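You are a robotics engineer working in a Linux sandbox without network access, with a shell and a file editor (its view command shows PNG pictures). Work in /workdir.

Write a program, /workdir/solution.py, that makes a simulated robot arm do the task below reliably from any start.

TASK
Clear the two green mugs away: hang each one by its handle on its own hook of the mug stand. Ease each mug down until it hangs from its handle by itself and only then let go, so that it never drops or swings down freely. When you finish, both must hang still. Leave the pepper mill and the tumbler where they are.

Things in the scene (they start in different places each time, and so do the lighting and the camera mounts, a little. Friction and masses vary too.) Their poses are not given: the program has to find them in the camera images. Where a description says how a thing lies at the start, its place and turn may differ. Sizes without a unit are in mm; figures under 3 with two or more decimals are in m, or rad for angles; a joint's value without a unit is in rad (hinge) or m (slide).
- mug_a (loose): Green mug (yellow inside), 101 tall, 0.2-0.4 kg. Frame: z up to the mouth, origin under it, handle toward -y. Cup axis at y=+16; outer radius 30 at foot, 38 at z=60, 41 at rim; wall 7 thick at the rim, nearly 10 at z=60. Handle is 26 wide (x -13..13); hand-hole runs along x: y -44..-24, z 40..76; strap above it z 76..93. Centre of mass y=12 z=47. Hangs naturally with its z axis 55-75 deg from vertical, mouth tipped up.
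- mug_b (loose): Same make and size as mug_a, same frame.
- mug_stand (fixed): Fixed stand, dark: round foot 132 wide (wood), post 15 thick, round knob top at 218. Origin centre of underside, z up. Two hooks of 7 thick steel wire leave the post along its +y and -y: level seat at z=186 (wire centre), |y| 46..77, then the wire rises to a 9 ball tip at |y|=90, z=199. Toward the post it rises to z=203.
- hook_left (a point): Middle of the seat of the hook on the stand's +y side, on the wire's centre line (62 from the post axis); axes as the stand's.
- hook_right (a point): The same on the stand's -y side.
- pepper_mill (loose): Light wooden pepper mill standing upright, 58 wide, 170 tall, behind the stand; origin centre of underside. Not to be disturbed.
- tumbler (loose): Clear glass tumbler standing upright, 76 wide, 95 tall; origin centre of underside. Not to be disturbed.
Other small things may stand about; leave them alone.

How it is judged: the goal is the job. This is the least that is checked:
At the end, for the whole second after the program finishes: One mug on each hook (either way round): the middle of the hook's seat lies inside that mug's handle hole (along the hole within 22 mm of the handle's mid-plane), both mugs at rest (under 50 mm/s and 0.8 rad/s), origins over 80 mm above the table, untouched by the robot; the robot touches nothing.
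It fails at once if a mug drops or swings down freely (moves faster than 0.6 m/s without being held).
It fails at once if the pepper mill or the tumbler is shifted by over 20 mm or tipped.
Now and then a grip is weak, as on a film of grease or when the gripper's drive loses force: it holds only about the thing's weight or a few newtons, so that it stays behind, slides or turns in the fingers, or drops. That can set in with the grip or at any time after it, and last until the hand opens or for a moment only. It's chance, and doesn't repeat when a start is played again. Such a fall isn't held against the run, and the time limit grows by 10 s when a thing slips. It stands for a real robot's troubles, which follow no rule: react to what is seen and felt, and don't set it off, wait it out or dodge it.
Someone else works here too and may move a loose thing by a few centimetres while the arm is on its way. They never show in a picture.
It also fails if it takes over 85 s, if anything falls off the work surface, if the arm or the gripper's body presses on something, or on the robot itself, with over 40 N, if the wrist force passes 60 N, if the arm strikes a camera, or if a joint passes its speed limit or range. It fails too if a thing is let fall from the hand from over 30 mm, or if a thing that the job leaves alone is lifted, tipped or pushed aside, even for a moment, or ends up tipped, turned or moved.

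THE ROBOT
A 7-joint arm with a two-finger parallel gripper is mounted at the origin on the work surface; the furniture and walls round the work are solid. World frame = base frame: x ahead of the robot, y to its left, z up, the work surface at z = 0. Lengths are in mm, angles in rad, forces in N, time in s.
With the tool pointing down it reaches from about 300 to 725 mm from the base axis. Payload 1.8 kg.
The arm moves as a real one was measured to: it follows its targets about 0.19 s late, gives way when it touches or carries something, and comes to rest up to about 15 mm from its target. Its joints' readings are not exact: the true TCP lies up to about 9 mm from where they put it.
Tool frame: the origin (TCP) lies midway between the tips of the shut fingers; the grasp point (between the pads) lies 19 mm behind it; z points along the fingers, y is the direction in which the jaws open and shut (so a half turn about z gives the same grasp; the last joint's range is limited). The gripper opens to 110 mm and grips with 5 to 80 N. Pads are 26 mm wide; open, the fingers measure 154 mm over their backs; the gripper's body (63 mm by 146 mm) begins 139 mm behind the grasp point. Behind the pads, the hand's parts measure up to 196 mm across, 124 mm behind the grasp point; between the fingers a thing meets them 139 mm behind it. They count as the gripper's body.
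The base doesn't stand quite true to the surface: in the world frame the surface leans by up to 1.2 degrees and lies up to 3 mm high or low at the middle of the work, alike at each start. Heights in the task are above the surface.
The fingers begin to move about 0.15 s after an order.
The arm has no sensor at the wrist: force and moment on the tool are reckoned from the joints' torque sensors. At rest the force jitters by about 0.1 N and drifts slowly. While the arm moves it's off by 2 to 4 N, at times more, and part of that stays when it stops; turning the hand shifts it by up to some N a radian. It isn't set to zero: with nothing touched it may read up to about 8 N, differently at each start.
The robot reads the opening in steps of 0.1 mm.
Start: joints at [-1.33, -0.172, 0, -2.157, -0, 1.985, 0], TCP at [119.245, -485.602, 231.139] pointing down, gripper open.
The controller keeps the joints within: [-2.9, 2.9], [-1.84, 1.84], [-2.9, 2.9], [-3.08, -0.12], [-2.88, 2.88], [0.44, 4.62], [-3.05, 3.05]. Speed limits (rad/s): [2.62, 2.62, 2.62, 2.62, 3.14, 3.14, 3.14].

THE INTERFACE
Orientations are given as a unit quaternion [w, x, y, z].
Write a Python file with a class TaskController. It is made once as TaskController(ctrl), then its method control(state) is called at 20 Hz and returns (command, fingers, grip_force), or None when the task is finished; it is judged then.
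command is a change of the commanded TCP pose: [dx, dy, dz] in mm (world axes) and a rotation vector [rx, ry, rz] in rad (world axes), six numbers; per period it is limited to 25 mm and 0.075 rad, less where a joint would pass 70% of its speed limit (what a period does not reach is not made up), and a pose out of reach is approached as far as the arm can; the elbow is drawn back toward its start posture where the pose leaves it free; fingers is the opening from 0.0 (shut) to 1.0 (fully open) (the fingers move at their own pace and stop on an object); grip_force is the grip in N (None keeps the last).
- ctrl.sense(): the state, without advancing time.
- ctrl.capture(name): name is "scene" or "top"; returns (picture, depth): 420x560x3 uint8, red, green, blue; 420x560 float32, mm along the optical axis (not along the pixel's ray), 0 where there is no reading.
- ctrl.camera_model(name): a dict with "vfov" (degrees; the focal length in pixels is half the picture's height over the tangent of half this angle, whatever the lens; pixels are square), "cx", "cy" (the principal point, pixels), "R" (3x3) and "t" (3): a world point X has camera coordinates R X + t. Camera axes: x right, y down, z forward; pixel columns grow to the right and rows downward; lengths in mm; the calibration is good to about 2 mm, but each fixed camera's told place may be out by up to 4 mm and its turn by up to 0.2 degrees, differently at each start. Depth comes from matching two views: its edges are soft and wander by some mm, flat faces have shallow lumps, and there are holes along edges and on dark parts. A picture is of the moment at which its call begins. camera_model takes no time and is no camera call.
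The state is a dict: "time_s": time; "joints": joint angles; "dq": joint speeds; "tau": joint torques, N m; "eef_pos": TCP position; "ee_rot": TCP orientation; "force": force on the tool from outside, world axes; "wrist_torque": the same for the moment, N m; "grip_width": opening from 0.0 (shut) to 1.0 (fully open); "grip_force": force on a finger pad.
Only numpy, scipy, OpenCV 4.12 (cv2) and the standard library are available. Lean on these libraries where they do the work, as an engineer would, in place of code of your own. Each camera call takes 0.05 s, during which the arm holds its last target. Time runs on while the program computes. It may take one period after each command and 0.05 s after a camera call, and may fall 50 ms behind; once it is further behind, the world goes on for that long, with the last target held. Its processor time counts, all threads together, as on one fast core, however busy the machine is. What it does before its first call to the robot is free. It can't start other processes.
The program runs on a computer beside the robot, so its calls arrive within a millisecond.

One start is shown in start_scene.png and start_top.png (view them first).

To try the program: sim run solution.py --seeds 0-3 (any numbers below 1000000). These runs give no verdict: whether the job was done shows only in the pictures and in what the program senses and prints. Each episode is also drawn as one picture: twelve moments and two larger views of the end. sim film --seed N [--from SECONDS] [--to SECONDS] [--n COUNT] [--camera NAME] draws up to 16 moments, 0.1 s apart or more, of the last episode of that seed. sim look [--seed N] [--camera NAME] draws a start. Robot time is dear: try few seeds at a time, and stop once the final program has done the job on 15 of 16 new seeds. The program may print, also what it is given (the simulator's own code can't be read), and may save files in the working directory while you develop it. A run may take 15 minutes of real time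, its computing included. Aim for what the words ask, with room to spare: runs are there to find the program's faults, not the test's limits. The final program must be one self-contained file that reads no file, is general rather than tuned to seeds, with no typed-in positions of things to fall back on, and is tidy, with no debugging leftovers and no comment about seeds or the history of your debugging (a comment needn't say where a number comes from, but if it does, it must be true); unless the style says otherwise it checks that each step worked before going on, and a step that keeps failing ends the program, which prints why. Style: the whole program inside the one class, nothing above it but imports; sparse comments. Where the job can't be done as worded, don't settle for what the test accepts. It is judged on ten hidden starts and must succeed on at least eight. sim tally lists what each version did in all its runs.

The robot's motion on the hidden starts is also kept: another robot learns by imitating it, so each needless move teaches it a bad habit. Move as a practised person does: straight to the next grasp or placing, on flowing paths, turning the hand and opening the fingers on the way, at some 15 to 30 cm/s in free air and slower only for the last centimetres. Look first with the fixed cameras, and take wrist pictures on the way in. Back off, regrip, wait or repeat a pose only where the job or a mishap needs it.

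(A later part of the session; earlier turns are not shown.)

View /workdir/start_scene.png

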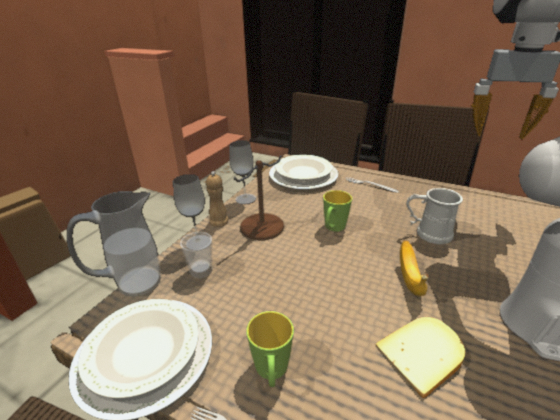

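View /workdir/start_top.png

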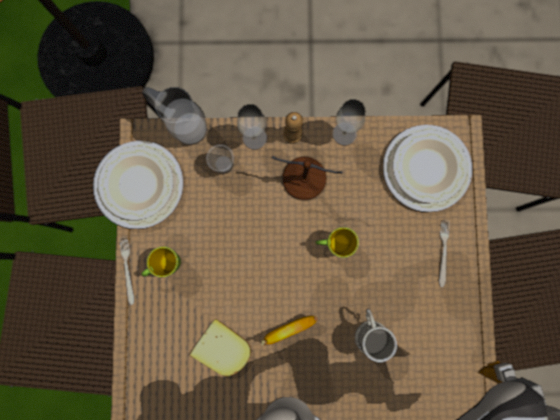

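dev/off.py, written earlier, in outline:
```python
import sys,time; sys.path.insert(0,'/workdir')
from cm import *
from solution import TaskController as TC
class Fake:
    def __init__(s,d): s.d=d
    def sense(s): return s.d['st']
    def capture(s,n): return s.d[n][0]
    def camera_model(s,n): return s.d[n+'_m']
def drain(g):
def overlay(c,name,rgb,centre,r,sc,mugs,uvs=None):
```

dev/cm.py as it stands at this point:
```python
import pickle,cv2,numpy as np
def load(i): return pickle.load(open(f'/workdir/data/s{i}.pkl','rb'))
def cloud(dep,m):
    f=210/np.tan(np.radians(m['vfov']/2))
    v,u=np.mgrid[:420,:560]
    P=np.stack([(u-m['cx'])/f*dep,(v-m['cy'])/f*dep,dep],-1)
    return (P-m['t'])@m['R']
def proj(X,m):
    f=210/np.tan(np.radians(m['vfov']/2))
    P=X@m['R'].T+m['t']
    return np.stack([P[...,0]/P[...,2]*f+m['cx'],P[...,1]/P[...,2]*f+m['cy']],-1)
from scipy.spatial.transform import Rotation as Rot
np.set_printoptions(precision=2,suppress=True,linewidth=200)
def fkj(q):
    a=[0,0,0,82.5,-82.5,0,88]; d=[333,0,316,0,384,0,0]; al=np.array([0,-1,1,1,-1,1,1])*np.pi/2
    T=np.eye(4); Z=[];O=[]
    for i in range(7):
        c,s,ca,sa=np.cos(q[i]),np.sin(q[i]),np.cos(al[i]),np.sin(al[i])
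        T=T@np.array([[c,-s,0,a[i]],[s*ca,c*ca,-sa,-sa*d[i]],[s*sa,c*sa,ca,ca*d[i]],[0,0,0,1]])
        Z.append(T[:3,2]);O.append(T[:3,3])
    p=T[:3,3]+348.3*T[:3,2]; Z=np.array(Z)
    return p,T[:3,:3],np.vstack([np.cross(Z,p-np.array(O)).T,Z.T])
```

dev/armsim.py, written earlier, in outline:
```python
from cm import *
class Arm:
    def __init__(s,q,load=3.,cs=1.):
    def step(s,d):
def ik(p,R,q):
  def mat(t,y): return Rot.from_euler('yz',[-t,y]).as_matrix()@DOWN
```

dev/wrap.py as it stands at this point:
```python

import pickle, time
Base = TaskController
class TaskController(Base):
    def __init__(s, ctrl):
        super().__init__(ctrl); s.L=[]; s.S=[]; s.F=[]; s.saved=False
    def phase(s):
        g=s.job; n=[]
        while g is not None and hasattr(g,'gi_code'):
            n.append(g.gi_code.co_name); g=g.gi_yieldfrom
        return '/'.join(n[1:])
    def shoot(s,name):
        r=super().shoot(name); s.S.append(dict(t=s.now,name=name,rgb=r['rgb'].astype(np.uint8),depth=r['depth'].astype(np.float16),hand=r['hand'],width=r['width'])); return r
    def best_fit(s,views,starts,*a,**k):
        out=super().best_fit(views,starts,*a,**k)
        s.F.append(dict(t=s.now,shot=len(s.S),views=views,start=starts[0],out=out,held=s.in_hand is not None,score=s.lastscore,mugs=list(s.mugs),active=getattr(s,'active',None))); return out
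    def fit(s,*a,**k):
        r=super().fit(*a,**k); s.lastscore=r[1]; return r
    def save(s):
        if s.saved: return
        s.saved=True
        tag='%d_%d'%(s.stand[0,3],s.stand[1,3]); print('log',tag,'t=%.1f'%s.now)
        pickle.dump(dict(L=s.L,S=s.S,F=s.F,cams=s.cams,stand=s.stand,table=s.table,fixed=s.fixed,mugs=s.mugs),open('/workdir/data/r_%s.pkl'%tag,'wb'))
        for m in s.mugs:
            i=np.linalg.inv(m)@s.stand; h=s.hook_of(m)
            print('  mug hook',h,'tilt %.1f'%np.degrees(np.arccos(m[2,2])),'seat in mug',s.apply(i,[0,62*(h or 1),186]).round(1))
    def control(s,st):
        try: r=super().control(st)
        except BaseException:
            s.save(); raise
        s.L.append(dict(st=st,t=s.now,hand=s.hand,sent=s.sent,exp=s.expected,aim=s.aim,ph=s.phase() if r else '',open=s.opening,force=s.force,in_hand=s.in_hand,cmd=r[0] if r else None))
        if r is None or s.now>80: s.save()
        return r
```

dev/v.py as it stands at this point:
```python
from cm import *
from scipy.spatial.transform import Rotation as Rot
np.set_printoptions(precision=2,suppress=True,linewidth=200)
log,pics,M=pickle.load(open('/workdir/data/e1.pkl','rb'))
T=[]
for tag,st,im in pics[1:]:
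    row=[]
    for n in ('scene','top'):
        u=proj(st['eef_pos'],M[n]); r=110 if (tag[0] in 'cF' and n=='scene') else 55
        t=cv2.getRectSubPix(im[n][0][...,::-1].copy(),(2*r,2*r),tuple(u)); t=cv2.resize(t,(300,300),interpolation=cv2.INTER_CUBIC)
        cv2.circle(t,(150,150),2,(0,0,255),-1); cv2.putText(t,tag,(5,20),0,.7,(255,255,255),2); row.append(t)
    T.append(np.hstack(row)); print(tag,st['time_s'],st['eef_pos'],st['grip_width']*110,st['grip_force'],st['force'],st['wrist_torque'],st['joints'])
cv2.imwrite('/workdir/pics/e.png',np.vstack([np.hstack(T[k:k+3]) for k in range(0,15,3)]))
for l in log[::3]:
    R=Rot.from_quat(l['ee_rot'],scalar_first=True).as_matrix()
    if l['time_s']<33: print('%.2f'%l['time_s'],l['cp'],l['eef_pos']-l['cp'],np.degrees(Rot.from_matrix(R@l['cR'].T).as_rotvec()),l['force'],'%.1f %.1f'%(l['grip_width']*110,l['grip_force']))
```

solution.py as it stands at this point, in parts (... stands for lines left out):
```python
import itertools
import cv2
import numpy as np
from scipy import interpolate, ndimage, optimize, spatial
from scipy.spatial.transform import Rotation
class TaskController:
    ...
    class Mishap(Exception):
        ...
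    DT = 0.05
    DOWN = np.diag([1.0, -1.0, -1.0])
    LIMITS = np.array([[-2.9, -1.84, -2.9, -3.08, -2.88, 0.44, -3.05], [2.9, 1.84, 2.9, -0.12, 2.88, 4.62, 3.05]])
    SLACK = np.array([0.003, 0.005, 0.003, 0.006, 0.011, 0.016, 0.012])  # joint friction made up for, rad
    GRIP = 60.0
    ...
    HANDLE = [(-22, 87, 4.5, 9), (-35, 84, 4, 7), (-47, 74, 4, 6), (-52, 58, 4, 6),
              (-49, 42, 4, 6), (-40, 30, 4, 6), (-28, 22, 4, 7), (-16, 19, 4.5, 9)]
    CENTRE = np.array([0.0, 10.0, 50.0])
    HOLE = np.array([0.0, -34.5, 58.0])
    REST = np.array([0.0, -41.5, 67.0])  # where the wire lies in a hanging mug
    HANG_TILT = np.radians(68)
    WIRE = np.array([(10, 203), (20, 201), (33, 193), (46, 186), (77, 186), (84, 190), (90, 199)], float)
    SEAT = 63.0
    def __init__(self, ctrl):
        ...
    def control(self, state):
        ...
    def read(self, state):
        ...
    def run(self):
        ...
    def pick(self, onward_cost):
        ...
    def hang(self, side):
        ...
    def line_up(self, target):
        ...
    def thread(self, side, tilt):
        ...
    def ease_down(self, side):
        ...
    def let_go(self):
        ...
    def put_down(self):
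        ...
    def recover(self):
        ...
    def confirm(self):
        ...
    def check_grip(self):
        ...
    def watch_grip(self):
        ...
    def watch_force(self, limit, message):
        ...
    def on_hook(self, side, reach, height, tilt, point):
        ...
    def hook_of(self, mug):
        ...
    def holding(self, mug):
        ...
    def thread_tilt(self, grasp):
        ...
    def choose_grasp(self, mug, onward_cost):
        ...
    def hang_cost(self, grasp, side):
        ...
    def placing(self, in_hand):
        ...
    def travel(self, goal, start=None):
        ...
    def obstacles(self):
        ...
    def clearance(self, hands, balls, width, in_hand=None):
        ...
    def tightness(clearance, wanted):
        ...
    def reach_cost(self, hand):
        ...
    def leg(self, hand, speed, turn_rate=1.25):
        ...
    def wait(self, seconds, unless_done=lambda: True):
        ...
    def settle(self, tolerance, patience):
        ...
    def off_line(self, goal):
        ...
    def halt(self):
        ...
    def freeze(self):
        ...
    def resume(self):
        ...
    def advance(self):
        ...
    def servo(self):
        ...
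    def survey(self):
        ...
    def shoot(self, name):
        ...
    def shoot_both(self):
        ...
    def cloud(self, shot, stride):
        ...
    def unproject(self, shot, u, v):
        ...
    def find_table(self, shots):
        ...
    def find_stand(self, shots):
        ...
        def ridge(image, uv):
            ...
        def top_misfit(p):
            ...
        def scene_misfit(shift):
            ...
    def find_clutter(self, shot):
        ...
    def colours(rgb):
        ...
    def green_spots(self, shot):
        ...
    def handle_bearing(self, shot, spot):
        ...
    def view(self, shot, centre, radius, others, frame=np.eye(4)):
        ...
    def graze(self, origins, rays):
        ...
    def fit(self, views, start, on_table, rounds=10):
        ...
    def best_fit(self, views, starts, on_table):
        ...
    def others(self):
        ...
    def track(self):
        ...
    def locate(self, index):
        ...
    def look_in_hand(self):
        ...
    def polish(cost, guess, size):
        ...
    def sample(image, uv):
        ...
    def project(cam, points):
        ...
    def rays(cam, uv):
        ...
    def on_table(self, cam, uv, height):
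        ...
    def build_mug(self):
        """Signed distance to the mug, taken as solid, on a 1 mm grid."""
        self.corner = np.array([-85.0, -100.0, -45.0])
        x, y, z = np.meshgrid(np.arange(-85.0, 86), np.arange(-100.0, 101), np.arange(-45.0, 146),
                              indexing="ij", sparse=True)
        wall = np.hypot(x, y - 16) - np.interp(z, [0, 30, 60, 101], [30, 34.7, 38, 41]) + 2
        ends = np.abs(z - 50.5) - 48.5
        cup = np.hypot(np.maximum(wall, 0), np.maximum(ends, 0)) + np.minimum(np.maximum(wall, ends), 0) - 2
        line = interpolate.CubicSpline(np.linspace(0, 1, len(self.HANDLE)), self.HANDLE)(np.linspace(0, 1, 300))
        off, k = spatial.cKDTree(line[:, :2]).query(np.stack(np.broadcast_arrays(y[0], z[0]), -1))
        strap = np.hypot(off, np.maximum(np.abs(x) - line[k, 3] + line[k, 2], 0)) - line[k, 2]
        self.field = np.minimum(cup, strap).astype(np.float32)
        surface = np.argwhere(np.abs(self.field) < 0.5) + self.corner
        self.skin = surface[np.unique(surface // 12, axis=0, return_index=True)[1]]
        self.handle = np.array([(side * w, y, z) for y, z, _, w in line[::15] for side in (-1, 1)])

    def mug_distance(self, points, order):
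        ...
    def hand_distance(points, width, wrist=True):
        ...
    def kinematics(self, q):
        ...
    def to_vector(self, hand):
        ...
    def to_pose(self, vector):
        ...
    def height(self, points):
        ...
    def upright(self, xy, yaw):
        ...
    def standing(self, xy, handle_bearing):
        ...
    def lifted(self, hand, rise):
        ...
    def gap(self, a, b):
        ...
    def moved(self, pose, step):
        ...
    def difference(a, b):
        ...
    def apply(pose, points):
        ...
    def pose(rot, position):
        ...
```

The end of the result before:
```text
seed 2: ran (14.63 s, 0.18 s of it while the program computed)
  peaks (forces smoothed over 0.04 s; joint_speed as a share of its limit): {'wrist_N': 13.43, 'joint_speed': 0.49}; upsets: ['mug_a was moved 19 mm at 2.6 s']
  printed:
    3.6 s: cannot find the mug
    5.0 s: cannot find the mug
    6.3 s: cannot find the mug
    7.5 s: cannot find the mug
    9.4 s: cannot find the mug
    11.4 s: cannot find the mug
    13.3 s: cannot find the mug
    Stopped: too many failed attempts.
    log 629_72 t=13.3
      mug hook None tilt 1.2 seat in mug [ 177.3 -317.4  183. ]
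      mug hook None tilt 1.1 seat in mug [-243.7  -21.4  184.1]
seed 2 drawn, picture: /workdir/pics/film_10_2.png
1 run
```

```bash
cd /workdir; cat > dev/show.py <<'E'
import sys
from off import *
def get(tag):
    d=pickle.load(open('/workdir/data/r_%s.pkl'%tag,'rb')); c=TC(None)
    for k in('cams','stand','table','fixed','mugs'): setattr(c,k,d[k])
    return d,c
if __name__=='__main__':
  d,c=get(sys.argv[1]); t0,t1=map(float,sys.argv[2:4]); T=[]
  for f in d['F']:
    if not t0<=f['t']<=t1: continue
    m,good=f['out']; row=[]; n=[len(v[0]) for v in f['views']]
    dd=c.difference(m,f['start']); print('%.2f'%f['t'],'held' if f['held'] else '',good,n,[len(v[3]) for v in f['views']],'%.2f'%(f['score']/max(1,sum(n))),c.apply(m,c.HOLE),'moved',c.apply(m,c.HOLE)-c.apply(f['start'],c.HOLE),np.degrees(dd[3:]))
    for sh,v in zip(d['S'][f['shot']-2:f['shot']],f['views']):
        fr=sh['hand'] if f['held'] else np.eye(4); M=fr@m
        t=overlay(c,sh['name'],sh['rgb'],c.apply(M,c.CENTRE),50,3,[M],c.apply(fr,v[0]+v[1]*700)); cv2.putText(t,'%.2f %s'%(f['t'],good),(5,20),0,.6,(255,255,255),2); row.append(t)
    T.append(np.hstack(row))
  T=T[::1+(len(T)-1)//18]; T+=[T[0]*0]*(-len(T)%3)
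  cv2.imwrite('/workdir/pics/e.png',np.vstack([np.hstack(T[k:k+3]) for k in range(0,len(T),3)]))
E
cat > dev/tr.py <<'E'
import sys
from show import *
d,c=get(sys.argv[1]); t0,t1=map(float,sys.argv[2:4]); step=int(sys.argv[4]); np.set_printoptions(precision=1)
prev=None
for l in d['L'][::step]:
    if t0<=l['t']<=t1:
        e=c.difference(l['hand'],c.to_pose(l['exp'])); x=''
        v=np.linalg.norm(l['hand'][:3,3]-prev['hand'][:3,3])/(l['t']-prev['t']) if prev else 0; prev=l
        if l['in_hand'] is not None:
            m=np.linalg.inv(c.stand)@l['hand']@l['in_hand']; x='hole %s tilt %.0f'%(c.apply(m,c.HOLE),np.degrees(np.arccos(m[2,2])))
        print('%.2f %-26s'%(l['t'],l['ph'][-26:]),l['hand'][:3,3].round(0),'v%3.0f'%v,'e',e[:3],'%.1f'%np.degrees(np.linalg.norm(e[3:])),'F',l['st']['force'],'w%.1f g%.0f'%(l['st']['grip_width']*110,l['st']['grip_force']),x)
E
python3 dev/show.py 629_72 0 8; python3 dev/tr.py 629_72 0 4.5 2
```

View /workdir/pics/e.png

```text
0.10  True [107, 150] [0, 47] 0.79 [ 499.58 -169.47   53.2 ] moved [8.57 8.92 0.36] [ 0.11 -0.   -9.64]
0.10  True [104, 95] [0, 50] 0.84 [413.95 232.27  62.2 ] moved [ 3.7  -3.56  1.7 ] [-0.02  0.02 -2.8 ]
2.38  True [150, 108] [46, 3] 0.79 [ 499.59 -169.53   53.32] moved [ 0.02 -0.06  0.12] [ 0.1  -0.02 -0.04]
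2.58  True [149, 70] [44, 0] 0.85 [ 500.01 -169.06   53.67] moved [0.42 0.47 0.35] [-0.06  0.07 -0.65]
2.77  True [149, 23] [45, 0] 0.86 [ 516.7  -177.3    54.31] moved [16.69 -8.24  0.64] [-0.04  0.04 -0.93]
3.42  False [116, 46] [46, 0] 0.62 [ 523.27 -199.32   42.86] moved [  6.57 -22.01 -11.45] [ 0.18  0.08 -2.94]
3.62  False [79, 24] [45, 0] 0.64 [ 507.69 -230.79   57.87] moved [ -9.01 -53.49   3.55] [16.77  0.02 12.58]
4.97  False [50, 13] [47, 20] 0.29 [ 444.69 -255.43   75.85] moved [-72.01 -78.12  21.53] [10.04 11.57 -1.12]
6.28  False [49, 13] [48, 22] 0.33 [ 440.75 -261.22   75.59] moved [-75.95 -83.92  21.28] [ 9.78 10.87 -3.1 ]
7.53  False [49, 12] [38, 18] 0.33 [ 440.6  -249.13   63.21] moved [-76.1  -71.82   8.89] [-5.2  13.27  1.08]
0.23 survey                     [ 119. -486.  251.] v  0 e [-0.  0.  0.] 0.0 F [-0.2 -0.4 -3.7] w109.9 g0 
0.33 pick/choose_grasp          [ 119. -486.  251.] v  0 e [0. 0. 0.] 0.0 F [-0.1 -0.4 -3.9] w109.9 g0 
0.42 pick/choose_grasp          [ 119. -486.  251.] v  0 e [-0.  0. -0.] 0.0 F [-0.2 -0.5 -3.8] w109.9 g0 
0.53 pick/choose_grasp          [ 119. -486.  251.] v  0 e [-0.  0.  0.] 0.0 F [-0.2 -0.6 -3.7] w109.9 g0 
0.62 pick/choose_grasp          [ 119. -486.  251.] v  0 e [-0.  0. -0.] 0.0 F [ 0.  -0.4 -3.8] w109.9 g0 
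0.72 pick                       [ 119. -486.  251.] v  0 e [-0.  0. -0.] 0.0 F [-0.1 -0.5 -3.8] w109.9 g0 
0.82 pick                       [ 120. -486.  251.] v  1 e [-0.9 -0.8  0.2] 0.4 F [-0.  -0.4 -3.8] w109.9 g0 
0.93 pick                       [ 121. -486.  251.] v 16 e [-3.5 -3.9  1.1] 1.5 F [-1.6 -1.2 -4.2] w109.9 g0 
1.02 pick                       [ 128. -484.  251.] v 72 e [-5.5 -9.1  2.6] 2.5 F [-2.2 -1.9 -2.1] w109.9 g0 
1.12 pick                       [ 142. -478.  248.] v152 e [ -5.  -14.    2.8] 2.7 F [-2.5 -4.4 -2.4] w109.9 g0 
1.23 pick                       [ 163. -464.  242.] v257 e [  0.3 -13.1   1. ] 2.1 F [-1.4 -1.4 -1.9] w109.9 g0 
1.32 pick                       [ 186. -443.  237.] v319 e [ 6.9 -6.6 -0.8] 1.4 F [-0.6 -0.8 -4.4] w109.9 g0 
1.43 pick                       [ 206. -422.  233.] v292 e [ 8.9 -0.3 -0.7] 1.1 F [ 1.8 -1.1 -4.8] w109.9 g0 
1.52 pick                       [ 220. -405.  231.] v220 e [5.  1.2 1.1] 1.1 F [ 0.8  0.1 -3.6] w109.9 g0 
1.62 pick                       [ 233. -392.  228.] v183 e [-0.8 -1.1  2.9] 1.3 F [-2.5 -0.9 -4.3] w109.9 g0 
1.73 pick                       [ 249. -379.  224.] v212 e [-3.5 -3.1  2.7] 1.4 F [-1.6 -1.  -5.2] w109.9 g0 
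1.82 pick                       [ 268. -362.  219.] v265 e [-2.4 -1.7  1.5] 1.3 F [-0.5 -1.  -4. ] w109.9 g0 
1.93 pick                       [ 290. -343.  214.] v288 e [0.1 1.9 0.9] 1.1 F [ 0.1  0.7 -4.3] w109.9 g0 
2.02 pick                       [ 309. -325.  210.] v269 e [0.6 4.6 0.8] 1.0 F [ 0.2 -0.2 -3.7] w109.9 g0 
2.12 pick                       [ 325. -310.  206.] v226 e [-1.7  4.2  0.8] 1.0 F [-0.6  0.7 -4. ] w109.9 g0 
2.27 pick/track/shoot_both      [ 349. -290.  200.] v212 e [-5.4  0.8  1.9] 1.4 F [-2.5 -0.1 -4.1] w109.9 g0 
2.48 pick/track/shoot_both      [ 381. -263.  191.] v212 e [-11.2  -3.6   0.8] 4.4 F [-1.7  1.3 -4.6] w109.9 g0 
2.67 pick/track/shoot_both      [ 402. -245.  185.] v142 e [-25.8 -15.3   3.8] 9.1 F [-0.3 -0.5 -4.1] w109.9 g0 
2.83 pick/choose_grasp          [ 417. -233.  182.] v131 e [-29.1 -19.1  12.9] 9.7 F [-3.   1.  -4.1] w109.9 g0 
2.92 pick/choose_grasp          [ 429. -225.  179.] v147 e [-24.4 -16.2  20. ] 7.7 F [-3.1  0.3 -4.4] w109.9 g0 
3.02 pick/choose_grasp          [ 446. -213.  172.] v219 e [-10.7  -8.   21.9] 2.9 F [-2.8 -1.7 -2.9] w109.9 g0 
3.12 pick/choose_grasp          [ 467. -195.  155.] v323 e [ 8.   8.4 10.8] 3.8 F [-1.6  1.7 -2.6] w109.9 g0 
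3.23 pick/choose_grasp          [ 478. -176.  128.] v351 e [ 18.6  26.7 -13. ] 5.4 F [ 1.1  6.1 -4.5] w109.9 g0 
3.42 pick/track                 [ 478. -199.  120.] v123 e [ 16.2   3.2 -21.7] 1.3 F [ 2.4  4.  -2.5] w109.9 g11 
3.62 recover/wait               [ 465. -222.  143.] v178 e [0. 0. 0.] 0.0 F [-2.3 -1.6 -4.7] w109.9 g0 
3.73 recover/wait               [ 468. -216.  149.] v 98 e [3.5 6.9 6. ] 1.1 F [-2.2  1.3 -2.5] w109.9 g0 
3.83 recover/wait               [ 469. -211.  144.] v 66 e [ 4.4 11.6  1.4] 1.9 F [-1.9  4.4 -1.9] w109.9 g0 
3.92 recover/settle             [ 465. -217.  135.] v117 e [ 0.4  5.6 -7.8] 1.7 F [-1.1  2.9 -3.5] w109.9 g0 
4.03 recover/settle             [ 459. -229.  129.] v145 e [ -5.3  -6.9 -14. ] 1.9 F [-1.4 -0.5 -6.4] w109.9 g0 
4.12 recover/settle             [ 459. -235.  131.] v 66 e [ -6.5 -14.4 -15.5] 1.8 F [-2.8 -1.3 -4.4] w109.9 g0 
4.22 recover/settle             [ 468. -230.  139.] v129 e [  0.2 -11.1 -14.1] 0.6 F [-2.4 -0.1 -5.4] w109.9 g0 
4.33 recover/settle             [ 479. -216.  154.] v233 e [ 8.3 -0.5 -8.6] 1.0 F [ 0.4  0.8 -6.3] w109.9 g0 
4.42 recover/settle             [ 483. -203.  174.] v243 e [8.8 8.4 0.1] 1.2 F [-1.5  3.1 -4. ] w109.9 g0
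```

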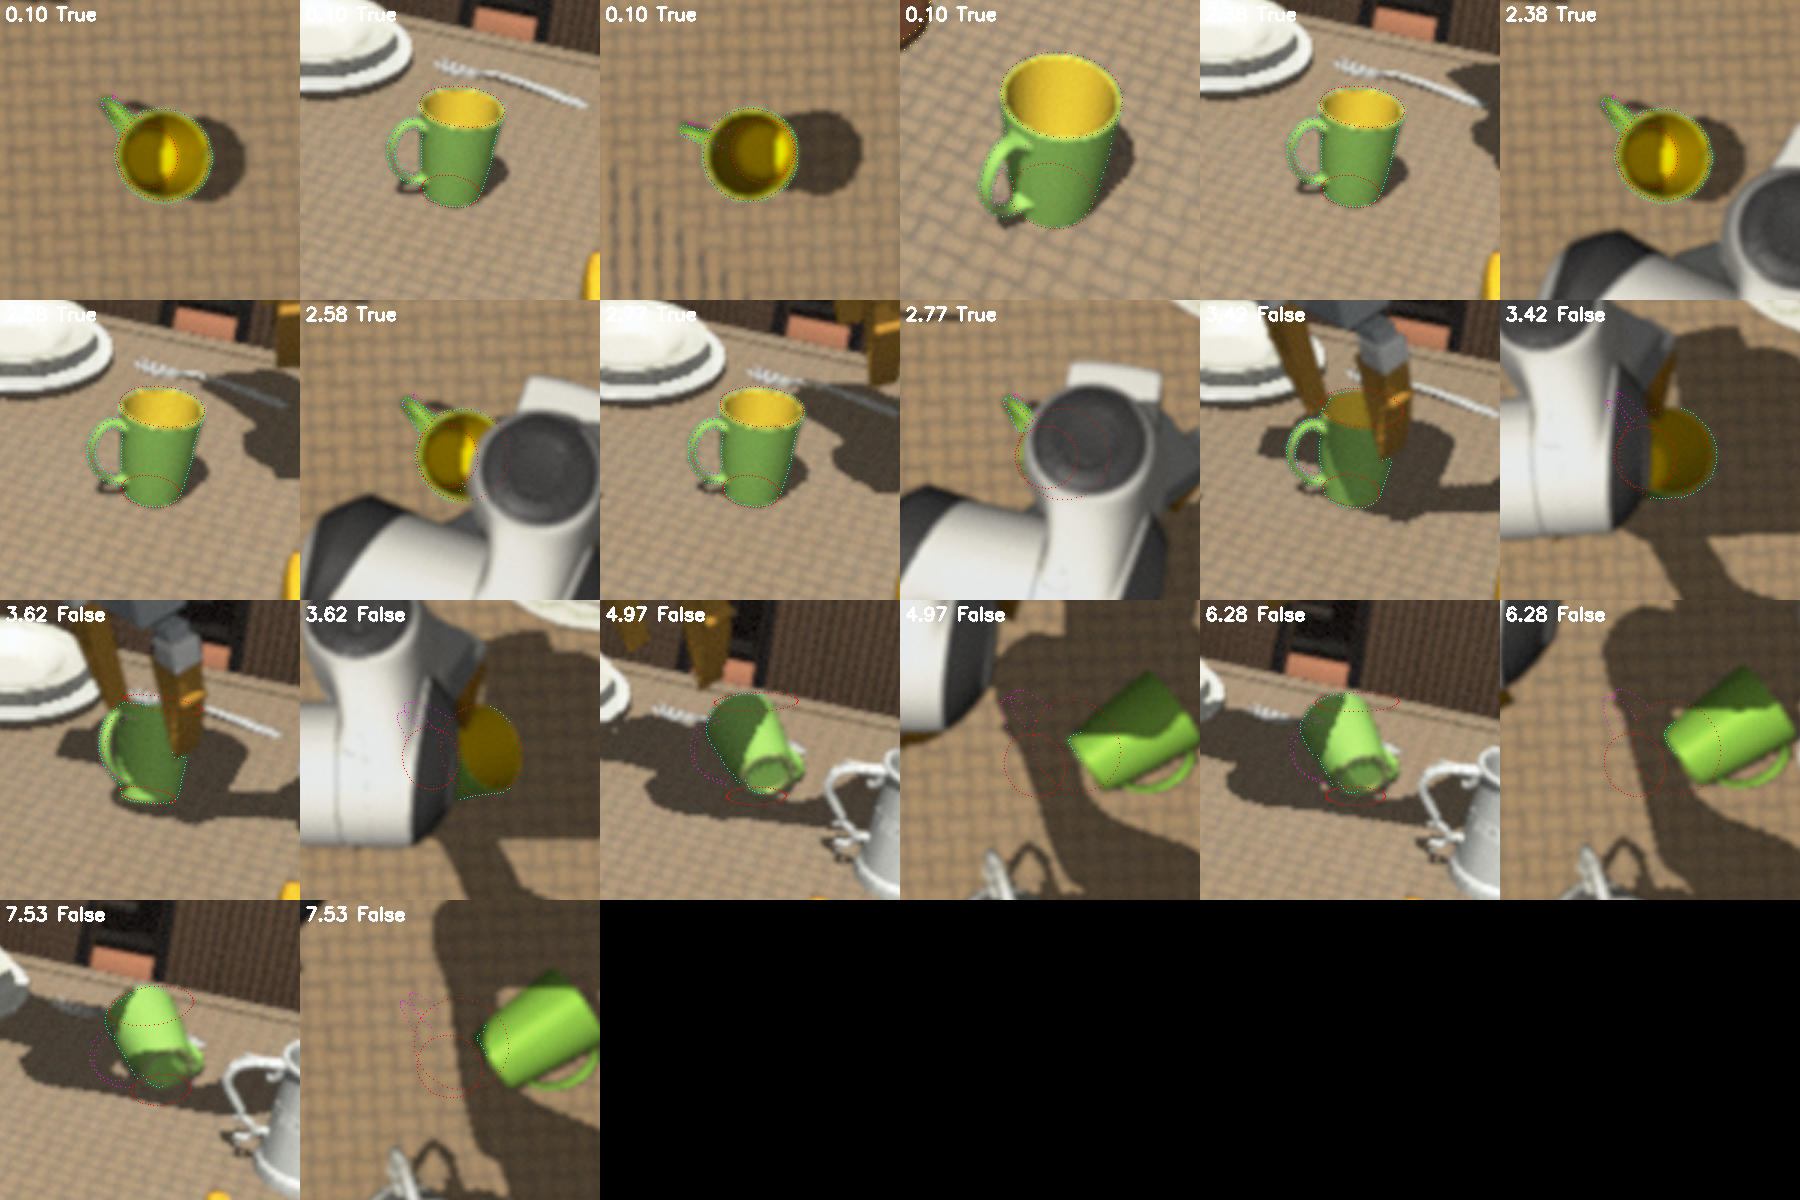

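```bash
cd /workdir; which gcc cc; cat > dev/dyn.py <<'E'
from cm import *
a_=[0,0,0,.0825,-.0825,0,.088]; d_=[.333,0,.316,0,.384,0,0]; al_=np.array([0,-1,1,1,-1,1,1])*np.pi/2
MS=[2.93,2.93,2.25,2.61,2.33,1.82,.63,1.0]; CO=np.array([[0,-.018,-.039],[0,-.074,.009],[.04,0,-.029],[-.046,.063,0],[0,.029,-.097],[.06,-.041,-.01],[0,0,.09],[0,0,.17]]); IN=[.015,.025,.015,.025,.035,.005,.001,.003]
def MJ(q):
    T=np.eye(4); F=[]
    for i in range(7):
        c,s,ca,sa=np.cos(q[i]),np.sin(q[i]),np.cos(al_[i]),np.sin(al_[i])
        T=T@np.array([[c,-s,0,a_[i]],[s*ca,c*ca,-sa,-sa*d_[i]],[s*sa,c*sa,ca,ca*d_[i]],[0,0,0,1]]); F.append(T)
    F=np.array(F); Z=F[:,:3,2]; O=F[:,:3,3]; M=np.zeros((7,7))
    for k in range(8):
        i=min(k,6); p=F[i,:3,:3]@CO[k]+O[i]; m=(np.arange(7)<=i)[:,None]
        Jv=np.cross(Z,p-O)*m; Jw=Z*m; M+=MS[k]*Jv@Jv.T+IN[k]*Jw@Jw.T
    return M,np.vstack([np.cross(Z,O[6]+.107*Z[6]-O).T,Z.T]),np.vstack([np.cross(Z,O[6]+.3483*Z[6]-O).T,Z.T])
X0=np.r_[[40,30,50,25,35,25,10],750,15,[4,6,5,5,3,2,1],37,2,[1,1,1,1,.5,.5,.3],[.3,.3,.3,.3,.1,.1,.1],.05]
def mats(x,M,J):
    # x: (B,33)
    E=np.eye(7); A=J[:3].T@J[:3]; Bm=J[3:].T@J[3:]
    K=x[:,:7,None]*E+x[:,7,None,None]*A+x[:,8,None,None]*Bm; D=x[:,9:16,None]*E+x[:,16,None,None]*A+x[:,17,None,None]*Bm
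    return K,D,M+x[:,25:32,None]*E
def sub(q,v,qc,K,D,Mm,f,g,h):
    w=f/np.sqrt(v*v+.003**2)
    A=Mm+h*D+h*w[:,:,None]*np.eye(7)
    v=np.linalg.solve(A,Mm@v[...,None]+h*(K@(qc-q)[...,None]+g[:,None]))[...,0]
    return q+h*v,v
def prep(T,Q,CP,CR,load):
    QC=[]
    for t,p,R in zip(T,CP,CR):
        q=np.array([np.interp(t+.22,T,Q[:,j]) for j in range(7)])
        for it in range(3):
            a,B,J=fkj(q); J=J/np.r_[1000,1000,1000,1,1,1][:,None]; q=q+np.linalg.pinv(J)@np.r_[(p-a)/1000,Rot.from_matrix(R@B.T).as_rotvec()]
        QC.append(q)
    tt=np.stack([T,T+.0499],1).ravel(); qq=np.stack([[QC[0]]+QC[:-1],QC],1).reshape(-1,7)
    return T,Q,tt,qq,[MJ(q) for q in Q],load
def simulate(x,data):
    T,Q,tt,qq,mj,load=data; B=len(x); q=np.tile(Q[0],(B,1)); v=q*0; out=[]
    for k in range(len(T)-1):
        M,J,Jt=mj[k]; K,D,Mm=mats(x,M,J); n=max(1,round((T[k+1]-T[k])/.0083)); h=(T[k+1]-T[k])/n
        for i in range(n):
            t=T[k]+(i+.5)*h-x[:,32]; qc=np.stack([np.interp(t,tt,qq[:,j]) for j in range(7)],1)
            q,v=sub(q,v,qc,K,D,Mm,x[:,18:25],-Jt[2]*load[k],h)
        out.append((q-Q[k+1])@mj[k+1][2].T*np.r_[1000,1000,1000,300,300,300])
    return np.array(out).transpose(1,0,2)
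def from_run(tag,t1,load=lambda l:0):
    L=[l for l in pickle.load(open('/workdir/data/r_%s.pkl'%tag,'rb'))['L'] if l['t']<t1]
    return prep(np.array([l['t'] for l in L]),np.array([l['st']['joints'] for l in L]),[l['sent'][:3,3]+19*l['sent'][:3,2] for l in L],[l['sent'][:3,:3] for l in L],[load(l) for l in L])
if __name__=='__main__':
    log=[l for l in pickle.load(open('/workdir/data/e1.pkl','rb'))[0] if l['time_s']<33.5]
    T=np.array([l['time_s'] for l in log])
    D=[prep(T,np.array([l['joints'] for l in log]),[l['cp'] for l in log],[l['cR'] for l in log],3.6*(T>8.7)),from_run('629_72',9)]
    x=np.log(X0); lam=10
    R=lambda xs:np.hstack([simulate(np.exp(xs),d).reshape(len(xs),-1) for d in D]+[(xs-np.log(X0))*3])
    for it in range(12):
        r=R(x+np.vstack([np.zeros(33),np.eye(33)*.02])); J=(r[1:]-r[0]).T/.02
        c=np.array([x-np.linalg.solve(J.T@J+l*np.eye(33),J.T@r[0]) for l in (1,30,300,3000,3e4)]); s=(R(c)**2).mean(1); x=c[s.argmin()]
        print(it,r[0].std(),s.min()**.5,flush=True)
    x=np.exp(x); np.save('/workdir/data/dyn.npy',x); print(x[:9],x[9:18],x[18:25],x[25:32],x[32],sep='\n')
    for d in D: print(simulate(x[None],d)[0].std(0))
E
time OMP_NUM_THREADS=1 python3 dev/dyn.py
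```

```text
0 5.000368441076488 2.6348257447120282
1 2.6230707227358963 2.139424753742802
2 2.0866166216484587 2.1242691288874154
3 2.074065272625835 2.1124021902218524
4 2.0657441136795494 2.1019601617744685
5 2.051937986057427 2.0759307529474484
6 2.0246703178113727 2.0918682000190114
7 2.043869976865204 2.0836371636558733
8 2.036985649239171 2.077129975494791
9 2.030917199879193 2.0772928335987513
10 2.030166827323585 2.0942112273847457
11 2.048902221434853 2.0904955262791605
[ 34.55  12.16  42.48  39.17  25.08  27.14   6.21 400.29  16.48]
[ 4.57  2.54  3.15  8.43  3.17  2.87  0.85 49.06  2.55]
[0.57 0.91 0.9  1.36 0.83 1.02 0.34]
[0.16 0.02 0.56 0.2  0.04 0.23 0.02]
0.050616551879710606
[1.29 1.04 1.24 0.79 1.56 0.56]
[3.77 3.59 4.04 1.07 3.94 2.9 ]
which: no gcc in (/usr/local/sbin:/usr/local/bin:/usr/sbin:/usr/bin:/sbin:/bin)
which: no cc in (/usr/local/sbin:/usr/local/bin:/usr/sbin:/usr/bin:/sbin:/bin)

real	0m8.379s
user	0m8.240s
sys	0m0.089s
```

```bash
cd /workdir; cat > dev/tune.py <<'E'
import sys; sys.path.insert(0,'/workdir')
from dyn import *
from solution import TaskController as TC
from armsim import ik,q00
XD=np.load('/workdir/data/dyn.npy')
class Arm:
    def __init__(s,q,fs=1,ms=1):
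        s.q=q[None].copy(); s.v=s.q*0; s.qc=q.copy(); s.cp,s.cR,_=fkj(q); s.x=XD[None].copy(); s.x[0,18:25]*=fs; s.ms=ms; s.h=[q.copy()]*8; s.load=0; s.t=0; s.ext=np.zeros(3)
    def step(s,d=np.zeros(6)):
        s.cp=s.cp+d[:3]; s.cR=Rot.from_rotvec(d[3:]).as_matrix()@s.cR; old=s.qc
        if d.any():
          for it in range(2):
            p,R,J=fkj(s.qc); e=np.r_[(s.cp-p)/1000,Rot.from_matrix(s.cR@R.T).as_rotvec()]; J[:3]/=1000; Ji=np.linalg.pinv(J)
            s.qc=s.qc+Ji@e+(it==0)*(np.eye(7)-Ji@J)@(np.array([0,0,.03,0,.04,0,0])*(q00-s.qc))
        M,J,Jt=MJ(s.q[0]); K,D,Mm=mats(s.x,M*s.ms,J)
        for k in range(6):
            s.h.append(old+(s.qc-old)*(k+.5)/6); s.q,s.v=sub(s.q,s.v,s.h[-7][None],K,D,Mm,s.x[:,18:25],Jt[:3].T@(s.ext-[0,0,s.load]),.05/6)
        s.h=s.h[-8:]; s.t+=.05
    def state(s):
        p,R,_=fkj(s.q[0]); return dict(time_s=s.t,joints=s.q[0],dq=s.v[0],eef_pos=p,ee_rot=Rot.from_matrix(R).as_quat(scalar_first=True),force=s.ext-[0,0,s.load],grip_width=.74,grip_force=60)
c=TC(None); c.table=np.eye(4)
KQ=np.array([35,12,42,39,25,27,6.]); FR=np.array([.57,.9,.9,1.36,.83,1.,.34])
def scenario(P,sx,sy,yaw,side,mug,hb,fs,ms,verbose=False):
    kp,kd,ki,fc,dl,wn,ze,pc,fb=P
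    c.stand=c.upright([sx,sy],yaw); m=c.standing(np.array(mug),hb)
    rot=Rot.from_euler('zyz',[0,20,-90-15*side],degrees=True).as_matrix()@c.DOWN; g=c.pose(rot,[0,16,80]); c.in_hand=np.linalg.inv(g); tilt=.63
    H=lambda *a:c.holding(c.on_hook(side,*a))
    plan=[(c.leg(c.lifted(m@g,100),250,1.1),0),(c.leg(c.lifted(m@g,62),160),0),(4,1),(c.leg(m@g,110),1),(18,1),'load',(c.leg(c.lifted(m@g,35),150),0),(c.leg(H(150,196,tilt,c.HOLE),250,1.1),0),(c.leg(H(122,196,tilt,c.HOLE),120),0),(8,0),(6,2)]
    plan+=[(c.leg(H(r,z,tilt,c.HOLE),v),2) for r,z,v in((108,197,50),(88,194,55),(72,190,55))]
    plan+=[(c.leg(H(max(63,72-18*u),188+3*u,tilt+u*(c.HANG_TILT-tilt),c.HOLE+u*(c.REST-c.HOLE)),60,.5),2) for u in(.25,.5,.75,1)]+[(16,2),(c.leg(H(63,180,c.HANG_TILT,c.REST),15),2),(6,2)]
    q=q00 if side<0 else ik(np.array([470,-30,190.]),(Rot.from_euler('y',-.8).as_matrix()@c.DOWN),np.array([0,0,0,-2.2,0,2.2,0.]))
    a=Arm(q,fs,ms); c.read(a.state()); c.halt(); sent=c.hand; trim=np.zeros(6); sl=np.zeros(7); ev=np.zeros(6); ex=c.aim.copy(); old=c.aim.copy(); pe=np.zeros(6); lw=c.hand; out=[]; wait=0; tag=0; k=0; lr=c.hand
    while plan or c.route or wait:
        if not c.route and not wait:
            it=plan.pop(0)
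            if it=='load': a.load=3.5; continue
            tag=it[1]
            if isinstance(it[0],int): wait=it[0]
            else: c.route=[it[0]]
        wait=max(0,wait-1); k+=1
        c.read(a.state())
        for _ in range(2): ev+=.025*(wn*wn*(old-ex)-2*ze*wn*ev); ex=ex+.025*ev
        old=c.smooth; c.advance()
        E=c.to_pose(ex); e=c.difference(E,c.hand); pace=np.linalg.norm(ev*[1,1,1,300,300,300])
        trim+=ki*.05*e/(1+(pace/pc)**2); ref=c.to_pose(c.smooth)
        u=trim+kp*e+kd*(e-pe)/.05; pe=e
        w=c.moved(ref,u); J=c.kinematics(c.joints)[1]
        wf=c.moved(ref,trim+fb*e)
        dq=np.linalg.pinv(J)@c.difference(wf,lw); lw=wf
        Jf=J.copy(); Jf[:3]-=np.cross(J[3:].T,222*c.hand[:3,2]).T; Jf[:3]/=1000
        K=np.diag(KQ)+Jf.T*np.repeat([400,16.5],3)@Jf
        sl=np.clip(sl+dq/dl,-1,1)
        d=c.difference(c.moved(w,J@np.linalg.solve(K,fc*FR*sl)),sent); d/=max(1,np.linalg.norm(d[:3])/23,np.linalg.norm(d[3:])/.074)
        b,sent=sent,c.moved(sent,d); a.step(np.r_[d[:3]+19*(sent[:3,2]-b[:3,2]),d[3:]])
        pt=c.apply(c.in_hand,c.HOLE) if tag==2 else np.zeros(3)
        out.append(np.r_[tag,c.apply(c.hand,pt)-c.apply(E,pt),np.degrees(np.linalg.norm(e[3:])),d[:3]])
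    o=np.array(out)
    if verbose: print(o[::3])
    f=lambda t:np.sqrt((o[o[:,0]==t,1:4]**2).sum(1).mean())
    return f(0),f(1),f(2),np.abs(o[o[:,0]==2,1:4]).max(),np.abs(np.diff(o[:,5:],axis=0)).mean()
SC=[(600,70,0,-1,(470,-200),.8,1,1),(590,80,.3,1,(420,330),1.3,.8,1.25),(620,-40,-.35,-1,(500,-300),2.1,1.25,.9),(620,60,-.3,1,(450,200),1.0,1.1,1.1)]
def ev(P): return np.array([scenario(P,*s) for s in SC]).mean(0)
def cost(r): return .12*r[0]+.4*r[1]+r[2]+.15*r[3]+2.5*r[4]
if __name__=='__main__':
    from multiprocessing import Pool
    mu=np.log([.3,.04,2.5,.7,.008,9,.7,150,.5]); sd=np.array([.6,.6,.4,.2,.5,.15,.15,.5,.6]); rng=np.random.default_rng(0)
    print(ev([0,0,0,0,1,9,.7,1,0]),ev([0,0,2.5,0,1,9,.7,150,0]),ev(np.exp(mu)))
    with Pool(4) as p:
        for it in range(9):
            X=mu+sd*rng.standard_normal((28,9)); R=np.array(p.map(ev,np.exp(X))); s=np.argsort([cost(r) for r in R])[:7]
            mu=X[s].mean(0); sd=.6*sd+.4*X[s].std(0); print(np.exp(mu).round(3).tolist(),R[s].mean(0),flush=True)
E
time OMP_NUM_THREADS=1 python3 dev/tune.py
```

```bash
cd /workdir; cat > dev/shape.py <<'E'
from show import *
from scipy import interpolate, optimize
d,c=get('629_72'); log,pics,M=pickle.load(open('/workdir/data/e1.pkl','rb'))
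items=[]
ih=None
for tag,st,im in pics:
    if tag not in('close0','close1','close2','close3','close4','F50','t30','t65'): continue
    c.read(st); shots=[dict(cam=c.cams[n],rgb=im[n][0].astype(np.float32),depth=im[n][1],hand=c.hand,width=c.width) for n in('scene','top')]
    if tag[0]!='t': shots=shots[:1]
    G=c.pose(Rot.from_euler('zyz',[0,30,-90],degrees=True).as_matrix()@c.DOWN,[0,16,80]); 
    starts=[np.linalg.inv(c.pose(Rot.from_euler('z',a).as_matrix(),[0,16,0])@c.pose(np.eye(3),[s*36,-16,0])@G) for s in(-1,1) for a in(-.7,0,.7)] if ih is None else [ih]
    V=[c.view(s,c.apply(c.hand,[0,0,30]),115,(),c.hand) for s in shots]
    for k in range(3):
        m,sc=max((c.fit(V,s,False) for s in starts),key=lambda x:x[1]); starts=[m]
    print(tag,sc,[len(v[0]) for v in V],m[:3,3]); 
    if tag=='t65': ih=m
    items.append([V,m,False,shots[0]])
for i in range(8):
    c2=TC.__new__(TC); c2.__dict__=dict(c.__dict__); c2.ctrl=Fake(load(i)); c2.cams={}; c2.mugs=[]; drain(c2.survey())
    for m in c2.mugs:
        items.append([[c2.view(c2.shoot(n),c2.apply(m,c.CENTRE),110,()) for n in('scene','top')],m,True,None])
def sdf(p,H,prof):
    x,y,z=p.T; wall=np.hypot(x,y-16)-np.interp(z,[0,10,30,60,80,101],prof)+1.5; ends=abs(z-50.5)-49
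    cup=np.hypot(np.maximum(wall,0),np.maximum(ends,0))+np.minimum(np.maximum(wall,ends),0)-1.5
    L=interpolate.CubicSpline(np.linspace(0,1,len(H)),H)(np.linspace(0,1,600)); D=np.hypot(y[:,None]-L[:,0],z[:,None]-L[:,1]); k=D.argmin(1)
    return np.minimum(cup,np.hypot(D.min(1),np.maximum(abs(x)-L[k,3]+L[k,2],0))-L[k,2])
src=open('/workdir/solution.py').read()
x0=np.r_[np.ravel(c.HANDLE),30,31.6,34.7,38,39.5,41]; x=x0.copy()
for it in range(4):
    Pn=[];Wt=[]
    for I in items:
        I[1],sc=c.fit(I[0],I[1],I[2]); 
        for v in I[0]:
            t,r=c.graze(c.apply(np.linalg.inv(I[1]),v[0]),v[1]@I[1][:3,:3]); Pn.append(t[abs(r)<4]); Wt.append(np.full((abs(r)<4).sum(),1 if I[2] else 2))
    Pn=np.vstack(Pn); Wt=np.concatenate(Wt)
    r=optimize.least_squares(lambda x:np.r_[Wt*sdf(Pn,x[:32].reshape(8,4),x[32:]),(x-x0)*.6],x,loss='soft_l1',diff_step=.01,max_nfev=8); x=r.x
    print(np.median(abs(r.fun[:-38]/Wt)))
    g=np.stack(np.meshgrid(np.arange(-20.,21),np.arange(-100.,101),np.arange(-45.,146),indexing='ij'),-1)
    import types,textwrap,inspect
    code=textwrap.dedent(inspect.getsource(TC.build_mug)).replace("[0, 30, 60, 101], [30, 34.7, 38, 41]","[0,10,30,60,80,101],%s"%x[32:].tolist()).replace("+ 2\n","+ 1.5\n").replace("48.5","49").replace("0) - 2\n","0) - 1.5\n")
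    ns=dict(sys.modules['solution'].__dict__); exec(code,ns); c.HANDLE=x[:32].reshape(8,4); ns['build_mug'](c)
np.set_printoptions(precision=1); print(x[:32].reshape(8,4),x[32:])
T=[overlay(c,'scene',I[3]['rgb'],c.apply(I[3]['hand']@I[1],c.CENTRE),75,3,[I[3]['hand']@I[1]],c.apply(I[3]['hand'],I[0][0][0]+500*I[0][0][1])) for I in items[:8]]
cv2.imwrite('/workdir/pics/e.png',np.vstack([np.hstack(T[:4]),np.hstack(T[4:])]))
E
OMP_NUM_THREADS=1 python3 dev/shape.py
```

View /workdir/pics/e.png

```text
[11.4   8.21 14.21 20.82  0.14] [ 9.22  7.04  8.57 19.54  0.17] [ 5.63  4.16  5.64 13.96  0.38]
[0.34, 0.068, 2.368, 0.634, 0.007, 9.167, 0.749, 129.274, 0.569] [ 6.03  4.19  5.34 13.15  0.51]
[0.619, 0.067, 2.43, 0.628, 0.008, 8.219, 0.779, 135.486, 0.429] [ 5.31  3.88  4.82 12.22  0.54]
[0.682, 0.079, 2.459, 0.576, 0.008, 8.174, 0.722, 103.452, 0.461] [ 5.15  3.49  4.68 11.84  0.59]
[0.797, 0.075, 2.86, 0.577, 0.009, 7.811, 0.698, 88.397, 0.602] [ 4.79  3.28  4.48 11.58  0.56]
[0.755, 0.08, 2.99, 0.537, 0.01, 7.317, 0.658, 93.103, 0.565] [ 4.88  3.28  4.5  11.58  0.56]
[0.804, 0.078, 2.605, 0.52, 0.009, 7.35, 0.697, 89.852, 0.497] [ 5.03  3.35  4.46 11.36  0.54]
[0.862, 0.072, 2.813, 0.543, 0.01, 7.378, 0.684, 78.375, 0.503] [ 4.84  3.29  4.43 11.34  0.54]
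[0.897, 0.072, 2.925, 0.567, 0.011, 7.672, 0.674, 66.615, 0.407] [ 4.7   3.13  4.41 11.25  0.55]
[0.876, 0.075, 3.014, 0.564, 0.011, 7.621, 0.677, 73.964, 0.432] [ 4.67  3.11  4.41 11.23  0.55]

real	1m40.269s
user	5m37.375s
sys	0m0.404s
```

```text
t30 52.08193 [67, 0] [48.73  3.62 65.8 ]
t65 180.80304 [139, 80] [45.35 12.71 64.37]
close0 34.097458 [115] [  8.38 -27.51  59.6 ]
close1 82.41499 [103] [47.06 11.07 68.07]
close2 78.107346 [85] [55.31  8.59 64.97]
close3 62.558792 [109] [ 75.5   -1.63 -31.07]
close4 109.57908 [112] [61.65 11.67 63.44]
F50 70.83882 [71] [44.78 17.84 65.54]
0.6289878083082855
0.5025831674704824
0.42169406706772583
0.36391315719267947
[[-22.4  96.8   3.4   8.6]
 [-26.6  88.7   0.5  15.1]
 [-46.6  82.3   0.5  12. ]
 [-56.1  59.4   0.5   4.6]
 [-53.6  60.9   0.4   6.6]
 [-54.2  47.5   0.6   6.3]
 [-39.2  25.5   0.3  11.3]
 [-12.7  22.6   0.7  10.1]] [28.7 30.3 33.3 37.1 37.5 42.7]
```

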